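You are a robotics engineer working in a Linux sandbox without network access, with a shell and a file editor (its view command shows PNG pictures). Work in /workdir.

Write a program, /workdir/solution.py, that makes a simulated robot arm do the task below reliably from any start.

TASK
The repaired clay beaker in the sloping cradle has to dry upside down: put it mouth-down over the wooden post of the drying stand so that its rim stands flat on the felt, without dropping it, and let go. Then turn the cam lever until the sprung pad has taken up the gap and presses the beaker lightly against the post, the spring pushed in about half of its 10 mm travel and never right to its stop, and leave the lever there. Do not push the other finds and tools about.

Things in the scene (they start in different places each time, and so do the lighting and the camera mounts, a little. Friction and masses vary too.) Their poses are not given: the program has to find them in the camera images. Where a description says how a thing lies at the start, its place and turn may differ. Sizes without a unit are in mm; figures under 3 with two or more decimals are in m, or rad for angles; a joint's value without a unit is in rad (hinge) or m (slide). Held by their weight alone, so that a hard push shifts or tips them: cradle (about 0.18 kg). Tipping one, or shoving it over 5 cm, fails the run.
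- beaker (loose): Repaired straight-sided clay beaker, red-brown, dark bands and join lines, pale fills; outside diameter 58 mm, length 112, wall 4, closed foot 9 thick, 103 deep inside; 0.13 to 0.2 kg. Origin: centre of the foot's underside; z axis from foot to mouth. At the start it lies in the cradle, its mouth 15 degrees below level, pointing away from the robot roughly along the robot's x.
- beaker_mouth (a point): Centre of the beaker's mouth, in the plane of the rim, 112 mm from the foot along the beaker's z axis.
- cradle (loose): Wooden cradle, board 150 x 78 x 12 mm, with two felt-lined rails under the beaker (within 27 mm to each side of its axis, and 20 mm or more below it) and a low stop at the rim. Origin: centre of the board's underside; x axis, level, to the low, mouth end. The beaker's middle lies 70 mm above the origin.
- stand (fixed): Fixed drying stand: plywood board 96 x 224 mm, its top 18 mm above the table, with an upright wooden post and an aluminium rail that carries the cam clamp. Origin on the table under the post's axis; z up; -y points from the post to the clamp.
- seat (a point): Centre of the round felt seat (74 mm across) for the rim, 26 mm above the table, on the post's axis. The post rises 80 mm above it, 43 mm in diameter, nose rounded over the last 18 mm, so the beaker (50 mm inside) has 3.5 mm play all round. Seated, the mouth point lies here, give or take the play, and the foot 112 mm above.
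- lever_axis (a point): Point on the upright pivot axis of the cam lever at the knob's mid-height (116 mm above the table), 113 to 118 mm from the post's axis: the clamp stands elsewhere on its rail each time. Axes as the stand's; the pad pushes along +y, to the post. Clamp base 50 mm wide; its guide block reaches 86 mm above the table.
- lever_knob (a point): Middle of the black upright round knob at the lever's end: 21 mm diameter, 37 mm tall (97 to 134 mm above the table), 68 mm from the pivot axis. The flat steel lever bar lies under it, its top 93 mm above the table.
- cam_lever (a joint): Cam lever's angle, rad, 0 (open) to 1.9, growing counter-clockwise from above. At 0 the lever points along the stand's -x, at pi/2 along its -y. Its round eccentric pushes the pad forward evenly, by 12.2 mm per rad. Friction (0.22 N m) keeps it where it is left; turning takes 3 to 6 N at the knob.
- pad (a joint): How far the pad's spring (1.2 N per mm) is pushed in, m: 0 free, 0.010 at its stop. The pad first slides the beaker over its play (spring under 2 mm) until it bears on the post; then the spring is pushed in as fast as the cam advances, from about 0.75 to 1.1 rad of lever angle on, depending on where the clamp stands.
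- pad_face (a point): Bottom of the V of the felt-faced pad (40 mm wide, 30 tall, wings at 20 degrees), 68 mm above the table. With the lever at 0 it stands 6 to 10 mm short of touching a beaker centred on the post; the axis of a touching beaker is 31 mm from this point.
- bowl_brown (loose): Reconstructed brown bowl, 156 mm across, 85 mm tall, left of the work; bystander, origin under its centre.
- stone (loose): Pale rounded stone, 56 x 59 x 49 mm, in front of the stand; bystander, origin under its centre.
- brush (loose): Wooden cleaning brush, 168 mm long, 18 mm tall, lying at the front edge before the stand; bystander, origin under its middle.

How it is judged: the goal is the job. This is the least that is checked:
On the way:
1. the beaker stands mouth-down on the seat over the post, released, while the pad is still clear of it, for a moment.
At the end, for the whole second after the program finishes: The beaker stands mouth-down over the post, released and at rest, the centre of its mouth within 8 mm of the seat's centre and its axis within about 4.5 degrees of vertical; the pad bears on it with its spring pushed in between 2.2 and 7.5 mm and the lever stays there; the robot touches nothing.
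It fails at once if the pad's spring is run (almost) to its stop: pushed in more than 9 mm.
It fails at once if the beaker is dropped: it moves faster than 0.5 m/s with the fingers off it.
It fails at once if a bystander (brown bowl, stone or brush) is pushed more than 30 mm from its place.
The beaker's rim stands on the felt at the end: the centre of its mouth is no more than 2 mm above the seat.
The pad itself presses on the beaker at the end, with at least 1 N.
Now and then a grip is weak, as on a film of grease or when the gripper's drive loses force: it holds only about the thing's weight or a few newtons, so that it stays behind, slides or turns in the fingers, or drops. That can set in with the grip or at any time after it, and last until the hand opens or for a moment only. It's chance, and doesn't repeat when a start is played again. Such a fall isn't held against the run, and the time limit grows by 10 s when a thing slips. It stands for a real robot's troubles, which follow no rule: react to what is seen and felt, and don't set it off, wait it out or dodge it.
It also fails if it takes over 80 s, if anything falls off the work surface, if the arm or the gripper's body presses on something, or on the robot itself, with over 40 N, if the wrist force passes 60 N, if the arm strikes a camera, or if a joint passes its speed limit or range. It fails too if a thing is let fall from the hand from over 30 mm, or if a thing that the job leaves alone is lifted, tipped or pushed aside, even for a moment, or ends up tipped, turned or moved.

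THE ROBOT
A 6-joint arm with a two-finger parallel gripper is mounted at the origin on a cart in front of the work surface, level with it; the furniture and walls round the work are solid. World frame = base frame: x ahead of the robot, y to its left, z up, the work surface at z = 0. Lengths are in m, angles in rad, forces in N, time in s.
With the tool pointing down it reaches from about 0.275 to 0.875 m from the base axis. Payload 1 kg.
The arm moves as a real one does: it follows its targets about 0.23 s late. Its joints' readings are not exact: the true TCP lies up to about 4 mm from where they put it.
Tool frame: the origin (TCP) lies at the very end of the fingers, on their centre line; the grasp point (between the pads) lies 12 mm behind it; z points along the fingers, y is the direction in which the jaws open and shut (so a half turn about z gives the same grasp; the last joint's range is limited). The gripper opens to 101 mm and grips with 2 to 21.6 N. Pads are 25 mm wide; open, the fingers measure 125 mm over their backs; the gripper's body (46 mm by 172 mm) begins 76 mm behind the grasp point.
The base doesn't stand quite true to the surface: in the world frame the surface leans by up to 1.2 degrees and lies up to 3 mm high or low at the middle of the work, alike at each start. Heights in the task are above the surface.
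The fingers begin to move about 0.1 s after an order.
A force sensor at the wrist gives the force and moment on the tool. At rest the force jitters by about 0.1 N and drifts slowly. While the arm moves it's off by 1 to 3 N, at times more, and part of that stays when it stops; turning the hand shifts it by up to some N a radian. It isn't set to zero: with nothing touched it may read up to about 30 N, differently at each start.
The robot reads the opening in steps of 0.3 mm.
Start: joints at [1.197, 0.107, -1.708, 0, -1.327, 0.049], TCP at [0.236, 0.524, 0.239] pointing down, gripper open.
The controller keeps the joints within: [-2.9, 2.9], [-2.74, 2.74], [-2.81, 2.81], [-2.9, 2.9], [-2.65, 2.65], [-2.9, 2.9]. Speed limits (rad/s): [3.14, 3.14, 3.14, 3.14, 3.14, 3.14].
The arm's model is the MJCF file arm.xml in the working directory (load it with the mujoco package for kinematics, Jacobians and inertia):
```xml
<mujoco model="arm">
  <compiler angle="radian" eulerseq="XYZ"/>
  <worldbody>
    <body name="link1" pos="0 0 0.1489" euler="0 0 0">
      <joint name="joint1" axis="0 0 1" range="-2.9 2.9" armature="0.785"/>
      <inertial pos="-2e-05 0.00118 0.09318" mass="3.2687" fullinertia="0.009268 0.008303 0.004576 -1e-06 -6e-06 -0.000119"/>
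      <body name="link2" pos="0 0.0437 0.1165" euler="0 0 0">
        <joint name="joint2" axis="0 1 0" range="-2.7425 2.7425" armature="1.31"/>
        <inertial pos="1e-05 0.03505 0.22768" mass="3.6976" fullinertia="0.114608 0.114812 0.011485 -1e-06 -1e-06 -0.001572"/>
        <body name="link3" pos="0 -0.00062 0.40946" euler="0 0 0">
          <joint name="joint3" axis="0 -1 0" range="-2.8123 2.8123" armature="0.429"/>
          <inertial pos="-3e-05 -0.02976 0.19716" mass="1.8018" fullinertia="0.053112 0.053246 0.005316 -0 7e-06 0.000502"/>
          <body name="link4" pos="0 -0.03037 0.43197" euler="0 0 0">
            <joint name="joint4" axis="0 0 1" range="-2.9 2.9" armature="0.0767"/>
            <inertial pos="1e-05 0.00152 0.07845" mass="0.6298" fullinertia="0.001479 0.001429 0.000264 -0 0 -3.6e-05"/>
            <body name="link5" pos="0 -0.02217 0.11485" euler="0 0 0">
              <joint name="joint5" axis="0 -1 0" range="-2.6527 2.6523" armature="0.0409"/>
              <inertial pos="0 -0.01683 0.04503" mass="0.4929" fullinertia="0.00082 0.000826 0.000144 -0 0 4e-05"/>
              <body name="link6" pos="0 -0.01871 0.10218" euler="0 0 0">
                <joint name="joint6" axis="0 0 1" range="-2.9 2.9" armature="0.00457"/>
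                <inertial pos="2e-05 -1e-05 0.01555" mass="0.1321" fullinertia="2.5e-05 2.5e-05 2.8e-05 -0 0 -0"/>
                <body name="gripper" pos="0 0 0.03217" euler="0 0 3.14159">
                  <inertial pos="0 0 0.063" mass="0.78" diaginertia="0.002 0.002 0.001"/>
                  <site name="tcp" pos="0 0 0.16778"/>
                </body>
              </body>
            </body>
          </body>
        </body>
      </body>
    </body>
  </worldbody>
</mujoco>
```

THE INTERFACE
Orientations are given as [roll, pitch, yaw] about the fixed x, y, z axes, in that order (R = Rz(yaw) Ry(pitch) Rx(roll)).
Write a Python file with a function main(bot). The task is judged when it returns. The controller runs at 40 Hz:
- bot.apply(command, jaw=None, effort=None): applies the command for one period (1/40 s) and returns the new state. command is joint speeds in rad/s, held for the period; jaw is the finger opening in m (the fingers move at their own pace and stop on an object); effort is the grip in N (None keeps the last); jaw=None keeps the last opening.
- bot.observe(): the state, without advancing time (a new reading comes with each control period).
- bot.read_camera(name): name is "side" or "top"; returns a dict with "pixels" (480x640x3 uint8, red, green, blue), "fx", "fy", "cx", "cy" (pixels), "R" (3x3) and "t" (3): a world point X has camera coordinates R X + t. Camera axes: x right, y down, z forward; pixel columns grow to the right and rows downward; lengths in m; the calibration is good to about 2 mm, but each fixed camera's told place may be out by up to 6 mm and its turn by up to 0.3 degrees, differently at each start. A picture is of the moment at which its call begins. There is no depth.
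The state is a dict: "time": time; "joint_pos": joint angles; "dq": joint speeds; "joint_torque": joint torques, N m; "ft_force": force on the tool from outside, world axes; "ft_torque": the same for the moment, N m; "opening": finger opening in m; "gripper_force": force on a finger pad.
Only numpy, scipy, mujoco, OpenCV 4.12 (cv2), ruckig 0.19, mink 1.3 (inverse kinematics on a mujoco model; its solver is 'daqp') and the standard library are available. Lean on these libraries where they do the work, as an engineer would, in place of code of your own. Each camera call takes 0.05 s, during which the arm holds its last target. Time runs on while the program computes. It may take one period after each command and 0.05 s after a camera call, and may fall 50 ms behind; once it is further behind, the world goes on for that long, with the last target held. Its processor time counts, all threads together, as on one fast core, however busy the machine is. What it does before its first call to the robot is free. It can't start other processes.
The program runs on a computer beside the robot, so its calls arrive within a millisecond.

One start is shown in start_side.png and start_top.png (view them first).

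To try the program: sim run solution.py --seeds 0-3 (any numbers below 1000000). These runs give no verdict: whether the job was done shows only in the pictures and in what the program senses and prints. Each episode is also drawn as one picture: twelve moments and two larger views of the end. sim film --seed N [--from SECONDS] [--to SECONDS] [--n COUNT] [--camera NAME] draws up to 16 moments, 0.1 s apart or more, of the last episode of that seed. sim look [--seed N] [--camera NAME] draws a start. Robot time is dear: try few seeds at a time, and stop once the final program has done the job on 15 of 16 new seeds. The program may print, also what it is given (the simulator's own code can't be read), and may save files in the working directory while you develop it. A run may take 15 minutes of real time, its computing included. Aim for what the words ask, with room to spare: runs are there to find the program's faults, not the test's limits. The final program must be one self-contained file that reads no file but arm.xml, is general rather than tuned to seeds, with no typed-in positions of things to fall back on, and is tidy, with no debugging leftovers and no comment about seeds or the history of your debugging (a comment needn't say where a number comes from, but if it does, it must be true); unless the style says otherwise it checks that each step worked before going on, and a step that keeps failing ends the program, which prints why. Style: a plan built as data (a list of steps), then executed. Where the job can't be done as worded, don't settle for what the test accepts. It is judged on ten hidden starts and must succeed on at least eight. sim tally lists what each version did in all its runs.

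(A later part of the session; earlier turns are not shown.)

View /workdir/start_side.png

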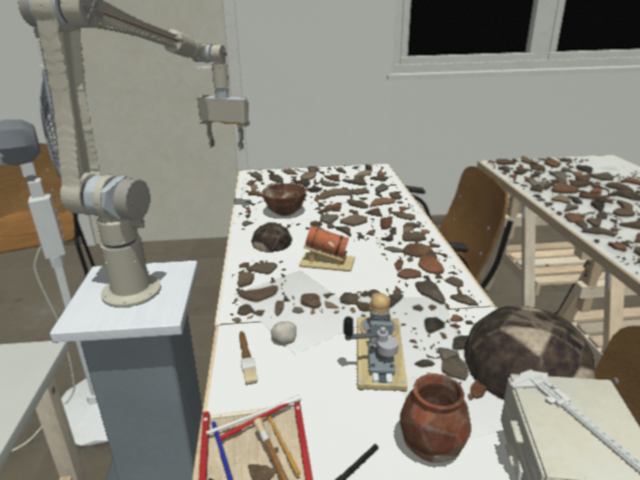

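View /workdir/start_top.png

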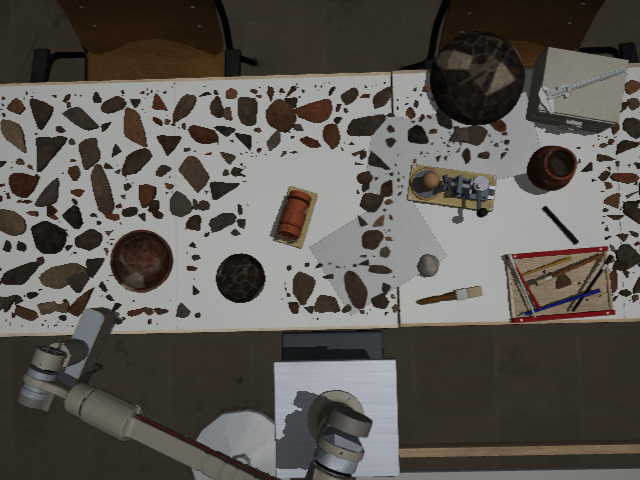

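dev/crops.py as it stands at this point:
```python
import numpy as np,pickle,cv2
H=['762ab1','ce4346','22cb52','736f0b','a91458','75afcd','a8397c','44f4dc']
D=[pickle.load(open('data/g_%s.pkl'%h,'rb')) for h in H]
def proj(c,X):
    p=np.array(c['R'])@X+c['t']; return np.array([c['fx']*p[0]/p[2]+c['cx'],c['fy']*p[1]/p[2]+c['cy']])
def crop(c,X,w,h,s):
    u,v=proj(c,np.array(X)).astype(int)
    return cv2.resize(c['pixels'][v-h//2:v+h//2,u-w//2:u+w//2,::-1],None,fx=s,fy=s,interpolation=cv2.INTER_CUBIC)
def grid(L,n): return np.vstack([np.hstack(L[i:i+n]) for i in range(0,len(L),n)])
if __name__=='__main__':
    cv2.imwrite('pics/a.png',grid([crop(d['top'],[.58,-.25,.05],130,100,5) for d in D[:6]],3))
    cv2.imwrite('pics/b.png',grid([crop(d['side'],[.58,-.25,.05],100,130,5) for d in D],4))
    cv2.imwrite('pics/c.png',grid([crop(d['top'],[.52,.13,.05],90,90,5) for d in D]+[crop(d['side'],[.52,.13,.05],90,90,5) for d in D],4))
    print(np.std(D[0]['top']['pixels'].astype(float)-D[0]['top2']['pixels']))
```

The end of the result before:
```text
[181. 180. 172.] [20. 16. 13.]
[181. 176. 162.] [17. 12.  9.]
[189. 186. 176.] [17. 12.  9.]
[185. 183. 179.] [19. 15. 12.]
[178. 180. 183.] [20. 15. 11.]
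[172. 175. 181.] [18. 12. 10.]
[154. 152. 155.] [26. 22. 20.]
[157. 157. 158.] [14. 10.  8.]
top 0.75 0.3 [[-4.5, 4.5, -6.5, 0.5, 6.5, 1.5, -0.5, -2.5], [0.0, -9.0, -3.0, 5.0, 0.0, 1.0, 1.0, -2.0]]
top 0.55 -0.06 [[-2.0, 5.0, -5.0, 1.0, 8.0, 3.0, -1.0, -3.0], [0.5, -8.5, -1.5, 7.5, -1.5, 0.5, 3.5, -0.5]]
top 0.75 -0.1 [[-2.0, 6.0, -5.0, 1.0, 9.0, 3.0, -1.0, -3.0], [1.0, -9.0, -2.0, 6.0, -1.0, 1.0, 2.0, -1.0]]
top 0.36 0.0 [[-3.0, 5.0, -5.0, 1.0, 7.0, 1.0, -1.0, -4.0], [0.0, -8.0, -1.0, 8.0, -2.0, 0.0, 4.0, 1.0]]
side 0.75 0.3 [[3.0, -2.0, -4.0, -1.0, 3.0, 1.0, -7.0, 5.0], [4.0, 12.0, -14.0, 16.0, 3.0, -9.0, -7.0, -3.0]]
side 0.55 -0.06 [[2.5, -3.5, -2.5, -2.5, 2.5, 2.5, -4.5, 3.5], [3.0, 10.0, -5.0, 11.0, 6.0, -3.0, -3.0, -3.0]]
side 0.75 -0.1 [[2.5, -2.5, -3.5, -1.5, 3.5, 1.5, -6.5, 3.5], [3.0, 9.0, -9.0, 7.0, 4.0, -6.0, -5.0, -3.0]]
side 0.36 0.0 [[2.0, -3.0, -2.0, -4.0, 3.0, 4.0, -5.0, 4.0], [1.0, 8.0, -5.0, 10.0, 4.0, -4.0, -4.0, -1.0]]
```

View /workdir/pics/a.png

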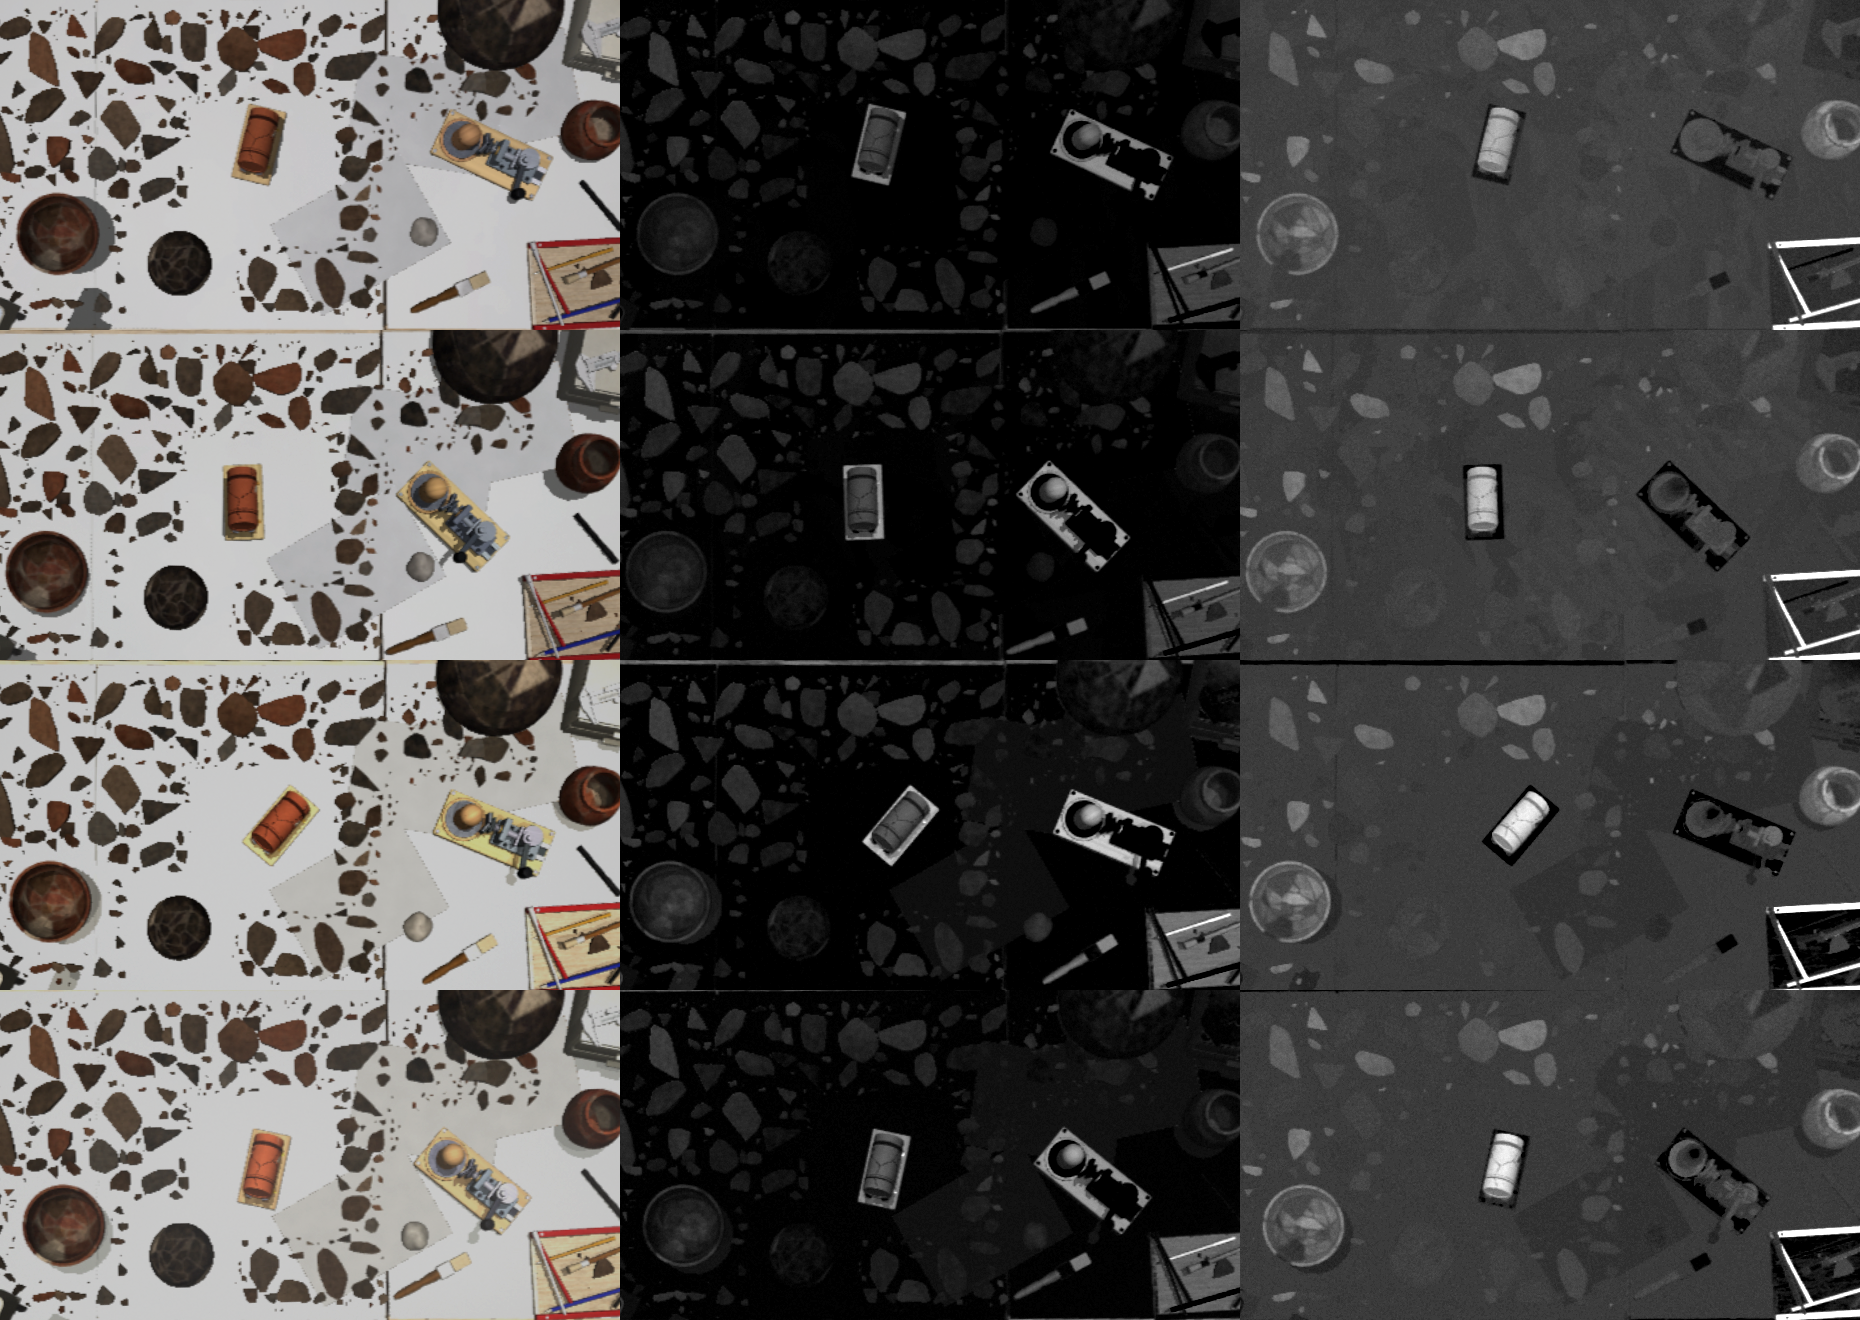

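```bash
cd /workdir; cat > dev/probe.py <<'E'
import numpy as np, pickle, hashlib, mujoco, mink, time
from ruckig import Ruckig, InputParameter, Trajectory
from scipy.spatial.transform import Rotation as Rot
m=mujoco.MjModel.from_xml_path('arm.xml'); cfg=mink.Configuration(m)
task=mink.FrameTask('tcp','site',1.,.3,lm_damping=1e-3); lim=[mink.ConfigurationLimit(m)]
def fk(q):
    cfg.update(q); return cfg.get_transform_frame_to_world('tcp','site').as_matrix()
def ik(T,q):
    cfg.update(q); task.set_target(mink.SE3.from_matrix(T))
    for i in range(100):
        v=mink.solve_ik(cfg,[task],1.,'daqp',1e-6,limits=lim); v*=min(1,.3/max(abs(v).max(),1e-9)); cfg.integrate_inplace(v,1.)
        if abs(v).max()<1e-5: break
    return cfg.q.copy()
def pose(p,az,tilt):
    z=np.array([np.cos(az)*np.sin(tilt),np.sin(az)*np.sin(tilt),-np.cos(tilt)]); y=np.array([-np.sin(az),np.cos(az),0])*SG
    T=np.eye(4);T[:3,:3]=np.c_[np.cross(y,z),y,z];T[:3,3]=p;return T
SG=1
def main(bot):
    global SG
    s=bot.observe(); q=s['joint_pos'].copy(); log=[]; shots=[]
    print(fk(q).round(3))
    SG=np.sign(fk(q)[1,1])
    def step(qn,jaw=None):
        nonlocal q
        s=bot.apply((qn-q)*40,jaw=jaw); q=qn.copy(); log.append((q.copy(),s))
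    def shot():
        shots.append({'s':bot.observe(),'top':bot.read_camera('top'),'side':bot.read_camera('side')})
    def move(qg,jaw=None):
        i=InputParameter(6); i.current_position=q; i.target_position=qg; i.max_velocity=[1.2]*6;i.max_acceleration=[2.5]*6;i.max_jerk=[12]*6
        tr=Trajectory(6); Ruckig(6).calculate(i,tr)
        for t in np.arange(.025,tr.duration+.025,.025): step(np.array(tr.at_time(min(t,tr.duration))[0]),jaw)
        for k in range(50): step(q)
        print(q.round(3),(log[-1][1]['joint_pos']-q).round(4),log[-1][1]['ft_force'].round(2))
        shot()
    shot()
    for k in range(40): step(q)
    move(ik(pose([.5,.1,.2],0,.7),q))
    move(ik(pose([.55,.1,.14],-.3,.7),q))
    move(ik(pose([.55,.1,.16],1.2,0),q))
    move(ik(pose([.62,-.2,.2],1.1,.6),q),.058)
    move(ik(pose([.52,-.28,.17],1.1,0),q),.03)
    move(ik(pose([.52,-.28,.17],0,0),q),.03)
    for k in range(20):
        qn=ik(pose([.52,-.28+.0005*k,.17],0,0),q); step(qn)
    for k in range(40): step(q)
    h=hashlib.md5(np.array(shots[0]['top']['t']).tobytes()).hexdigest()[:6]
    pickle.dump((log,shots),open('/workdir/data/p_%s.pkl'%h,'wb'))
E
sim run dev/probe.py --seeds 0-1
cat > dev/v.py <<'E'
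import sys; sys.path.insert(0,'dev')
from crops import *
from probe import fk
log,shots=pickle.load(open('data/p_762ab1.pkl','rb'))
L=[]
for n in ('side','top'):
  for s in shots[1:]:
    T=fk(s['s']['joint_pos']); L.append(crop(s[n],T[:3,3]-.05*T[:3,2],130,130,4))
cv2.imwrite('pics/a.png',grid(L,4))
for q,s in log[:130:3]+log[-62::2]: print(round(s['time'],3),((fk(s['joint_pos'])-fk(q))[:3,3]*1000).round(2),s['ft_force'].round(2),s['ft_torque'].round(3))
E
python dev/v.py
```

View /workdir/pics/a.png

```text
seed 0: ran (21.65 s)
  peaks (forces smoothed over 0.04 s; joint_speed as a share of its limit): {'wrist_N': 1.42, 'joint_speed': 0.38}
  printed:
    [[ 0.411  0.912 -0.011  0.233]
     [ 0.911 -0.411 -0.021  0.518]
     [-0.024 -0.001 -1.     0.225]
     [ 0.     0.     0.     1.   ]]
    [ 0.39  -0.482 -2.456 -0.48  -0.558  0.72 ] [ 0.0001 -0.0094  0.0144 -0.0026  0.0001  0.    ] [  3.41   5.92 -10.36]
    [ 0.439 -0.153 -2.361 -0.918 -0.578  1.439] [ 0.0001 -0.0094  0.0144 -0.0026  0.0002  0.    ] [  3.53   5.63 -10.39]
    [ 0.23   0.13  -1.833 -0.    -1.178 -0.97 ] [ 0.0001 -0.0092  0.0144 -0.0026  0.0002 -0.    ] [  3.11   6.12 -10.77]
    [-0.544  0.343 -1.562  0.617 -1.337 -1.822] [ 0.0001 -0.0094  0.0144 -0.0026  0.0002  0.    ] [  3.37   6.58 -10.12]
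    [-0.446  0.194 -1.741  0.    -1.206 -1.546] [ 0.0001 -0.0094  0.0144 -0.0025  0.0002  0.    ] [  3.22   6.26 -10.71]
    [-0.446  0.194 -1.741 -0.    -1.206 -0.446] [ 0.0001 -0.0094  0.0144 -0.0025  0.0002  0.    ] [  3.54   6.04 -10.85]
seed 1: ran (21.65 s)
  peaks (forces smoothed over 0.04 s; joint_speed as a share of its limit): {'wrist_N': 1.42, 'joint_speed': 0.38}
  printed:
    [[ 0.411  0.912 -0.011  0.233]
     [ 0.911 -0.411 -0.021  0.518]
     [-0.024 -0.001 -1.     0.225]
     [ 0.     0.     0.     1.   ]]
    [ 0.39  -0.482 -2.456 -0.48  -0.558  0.72 ] [ 0.0001 -0.0094  0.0144 -0.0025  0.0001 -0.    ] [ 0.19 -5.61 -3.1 ]
    [ 0.439 -0.153 -2.361 -0.918 -0.578  1.439] [ 0.0001 -0.0094  0.0144 -0.0025  0.0002  0.    ] [-0.19 -5.99 -2.74]
    [ 0.23   0.13  -1.833 -0.    -1.178 -0.97 ] [ 0.0001 -0.0092  0.0144 -0.0026  0.0002 -0.    ] [ 0.89 -5.86 -2.53]
    [-0.544  0.343 -1.562  0.617 -1.337 -1.822] [ 0.0001 -0.0094  0.0144 -0.0026  0.0002 -0.    ] [ 0.57 -6.06 -2.59]
    [-0.446  0.194 -1.741  0.    -1.206 -1.546] [ 0.0001 -0.0094  0.0144 -0.0025  0.0001 -0.    ] [ 0.97 -5.95 -2.92]
    [-0.446  0.194 -1.741 -0.    -1.206 -0.446] [ 0.0001 -0.0094  0.0144 -0.0025  0.0002  0.    ] [ 0.53 -5.76 -2.65]
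seed 0 drawn, picture: /workdir/pics/film_10_0.png
seed 1 drawn, picture: /workdir/pics/film_10_1.png
2 run
0.125 [-0.1  -0.12 -0.26] [  3.22   6.03 -10.58] [ 0.146 -0.194 -0.065]
0.2 [0.02 0.17 0.31] [  2.79   6.44 -10.35] [ 0.167 -0.179 -0.06 ]
0.275 [-0.23 -0.31 -0.64] [  3.1    5.75 -11.  ] [ 0.135 -0.179 -0.072]
0.35 [-0.12 -0.18 -0.34] [  3.08   6.43 -10.4 ] [ 0.13  -0.183 -0.062]
0.425 [-0.03  0.15  0.24] [  3.     6.06 -10.19] [ 0.147 -0.184 -0.055]
0.5 [-0.16 -0.27 -0.51] [  3.11   5.97 -10.88] [ 0.149 -0.185 -0.06 ]
0.575 [-0.18 -0.19 -0.39] [  2.83   6.4  -11.37] [ 0.152 -0.187 -0.054]
0.65 [0.01 0.11 0.19] [  3.28   6.22 -10.45] [ 0.147 -0.188 -0.059]
0.725 [-0.18 -0.2  -0.42] [  3.     5.94 -11.11] [ 0.153 -0.192 -0.063]
0.8 [-0.15 -0.2  -0.41] [  3.07   6.43 -10.99] [ 0.146 -0.186 -0.076]
0.875 [-0.03  0.07  0.11] [  3.39   6.4  -10.45] [ 0.167 -0.195 -0.073]
0.95 [-0.15 -0.16 -0.33] [  3.24   5.85 -10.82] [ 0.159 -0.191 -0.065]
1.025 [-0.16 -0.21 -0.42] [  3.97   6.44 -10.97] [ 0.151 -0.199 -0.075]
1.1 [-0.06  0.05  0.05] [  3.39   6.29 -10.56] [ 0.165 -0.206 -0.065]
1.175 [-0.75  0.23 -0.33] [  3.44   5.96 -10.76] [ 0.147 -0.211 -0.073]
1.25 [-5.27  2.7  -0.96] [  3.37   6.23 -10.83] [ 0.152 -0.185 -0.073]
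1.325 [-16.46   9.96  -1.65] [  2.51   6.68 -11.  ] [ 0.178 -0.154 -0.078]
1.4 [-33.53  22.85  -1.47] [  2.44   8.13 -11.79] [ 0.2   -0.112 -0.066]
1.475 [-52.04  40.45   1.36] [  2.18   7.59 -10.37] [ 0.201 -0.079 -0.05 ]
1.55 [-68.36  59.94   6.77] [  2.04   8.47 -10.11] [ 0.187 -0.04  -0.048]
1.625 [-80.71  80.04  14.16] [ 2.71  8.85 -8.81] [ 0.178 -0.015 -0.039]
1.7 [-87.35  99.57  21.42] [  2.55   7.64 -10.27] [ 0.162  0.022 -0.015]
1.775 [-86.45 116.25  26.48] [  2.35   9.06 -10.97] [ 0.106  0.039 -0.021]
1.85 [-78.25 128.07  29.28] [  4.8    6.45 -11.03] [ 0.065  0.082 -0.014]
1.925 [-63.99 133.12  30.84] [  6.03   7.4  -10.21] [0.039 0.129 0.004]
2.0 [-46.31 130.11  30.75] [ 4.54  6.07 -9.92] [0.004 0.197 0.014]
2.075 [-29.23 118.73  27.43] [  4.48   5.69 -10.7 ] [-0.03   0.255  0.008]
2.15 [-16.31 101.19  21.3 ] [  3.26   6.51 -11.32] [-0.06   0.341  0.019]
2.225 [-7.9  80.32 15.67] [  3.06   4.41 -10.01] [-0.068  0.433  0.009]
2.3 [-2.61 58.4  13.03] [ 3.72  6.32 -9.52] [-0.067  0.509  0.033]
2.375 [ 0.52 38.   12.7 ] [  2.45   4.49 -10.43] [-0.056  0.553  0.04 ]
2.45 [ 2.11 21.88 13.1 ] [  3.32   5.87 -10.77] [-0.032  0.588  0.051]
2.525 [ 3.09 11.72 13.69] [  2.52   4.82 -10.34] [-0.01   0.61   0.055]
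2.6 [ 4.4   6.98 14.68] [  3.36   5.25 -10.52] [0.012 0.625 0.091]
2.675 [ 5.41  4.8  15.5 ] [  3.69   6.03 -10.44] [0.013 0.616 0.095]
2.75 [ 5.86  3.78 15.52] [  3.45   6.05 -10.66] [0.014 0.625 0.099]
2.825 [ 6.03  3.29 15.24] [  3.36   5.95 -10.36] [0.021 0.633 0.099]
2.9 [ 6.16  3.05 15.1 ] [  3.65   5.73 -10.34] [0.024 0.626 0.106]
2.975 [ 6.26  2.92 15.08] [  3.53   5.85 -10.3 ] [0.023 0.622 0.109]
3.05 [ 6.28  2.78 15.  ] [  3.72   5.88 -10.35] [0.023 0.622 0.105]
3.125 [ 6.27  2.66 14.92] [  3.81   6.07 -10.55] [0.021 0.625 0.092]
3.2 [ 6.3   2.57 14.96] [  3.65   5.79 -10.4 ] [0.028 0.623 0.099]
3.275 [ 6.32  2.5  15.  ] [  3.76   5.98 -10.43] [0.023 0.628 0.108]
3.35 [ 6.33  2.44 15.02] [  3.7    5.84 -10.17] [0.023 0.625 0.112]
18.725 [ 6.95 -4.03 13.14] [  3.47   6.12 -10.77] [ 0.11  -0.058 -0.012]
18.875 [ 6.95 -4.03 13.14] [  3.45   5.99 -10.84] [ 0.101 -0.061 -0.014]
18.925 [ 6.95 -5.03 13.14] [  3.45   6.01 -10.78] [ 0.102 -0.069 -0.012]
18.975 [ 6.94 -6.04 13.14] [  3.34   5.89 -10.88] [ 0.1   -0.051 -0.004]
19.025 [ 6.91 -6.93 13.14] [  3.53   5.72 -10.86] [ 0.091 -0.066 -0.022]
19.075 [ 6.88 -7.44 13.13] [  3.45   5.56 -10.94] [ 0.092 -0.059 -0.012]
19.125 [ 6.91 -7.73 13.12] [  3.51   5.67 -10.39] [ 0.1   -0.065 -0.014]
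19.175 [ 6.93 -7.95 13.14] [  3.43   6.25 -10.5 ] [ 0.106 -0.064 -0.01 ]
19.225 [ 6.94 -8.09 13.15] [  3.49   6.18 -10.23] [ 0.101 -0.065 -0.015]
19.275 [ 6.97 -8.15 13.17] [  3.36   5.97 -10.71] [ 0.105 -0.079 -0.012]
19.325 [ 6.98 -8.18 13.17] [  3.52   5.71 -10.96] [ 0.097 -0.057 -0.008]
19.375 [ 7.   -7.71 13.18] [  3.19   5.57 -11.24] [ 0.092 -0.047 -0.007]
19.425 [ 7.   -6.72 13.18] [  3.63   5.89 -10.92] [ 0.101 -0.062 -0.009]
19.475 [ 7.01 -5.76 13.18] [  3.49   5.85 -10.82] [ 0.108 -0.074 -0.016]
19.525 [ 7.05 -5.08 13.19] [  3.89   5.77 -10.56] [ 0.107 -0.062 -0.015]
19.575 [ 7.06 -4.7  13.2 ] [  4.12   6.06 -10.43] [ 0.118 -0.081 -0.027]
19.625 [ 7.04 -4.45 13.17] [  4.03   6.27 -10.45] [ 0.112 -0.074 -0.022]
19.675 [ 7.03 -4.27 13.15] [  3.84   6.12 -10.46] [ 0.107 -0.077 -0.024]
19.725 [ 7.02 -4.17 13.12] [  3.83   6.1  -10.24] [ 0.113 -0.073 -0.024]
19.775 [ 7.   -4.12 13.11] [  3.79   6.06 -10.27] [ 0.115 -0.077 -0.02 ]
19.825 [ 7.   -4.09 13.1 ] [  3.77   6.03 -10.33] [ 0.104 -0.075 -0.015]
19.875 [ 6.99 -4.06 13.09] [  3.72   5.98 -10.3 ] [ 0.108 -0.077 -0.012]
19.925 [ 6.99 -4.05 13.09] [  3.93   6.01 -10.26] [ 0.107 -0.071 -0.015]
19.975 [ 6.99 -4.04 13.09] [  3.87   5.93 -10.35] [ 0.104 -0.073 -0.021]
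20.025 [ 6.99 -4.03 13.09] [  3.81   6.1  -10.22] [ 0.11  -0.074 -0.017]
20.075 [ 6.98 -4.03 13.09] [  3.9    6.1  -10.25] [ 0.107 -0.072 -0.016]
20.125 [ 6.98 -4.02 13.08] [  3.79   6.07 -10.24] [ 0.115 -0.074 -0.016]
20.175 [ 6.99 -4.01 13.09] [  4.08   6.06 -10.14] [ 0.114 -0.069 -0.002]
20.225 [ 6.99 -4.   13.09] [  3.81   6.12 -10.35] [ 0.114 -0.066 -0.008]
20.275 [ 6.99 -3.99 13.09] [  3.86   5.96 -10.31] [ 0.104 -0.082 -0.014]
20.325 [ 7.   -3.99 13.1 ] [  3.97   6.12 -10.29] [ 0.115 -0.072 -0.024]
```

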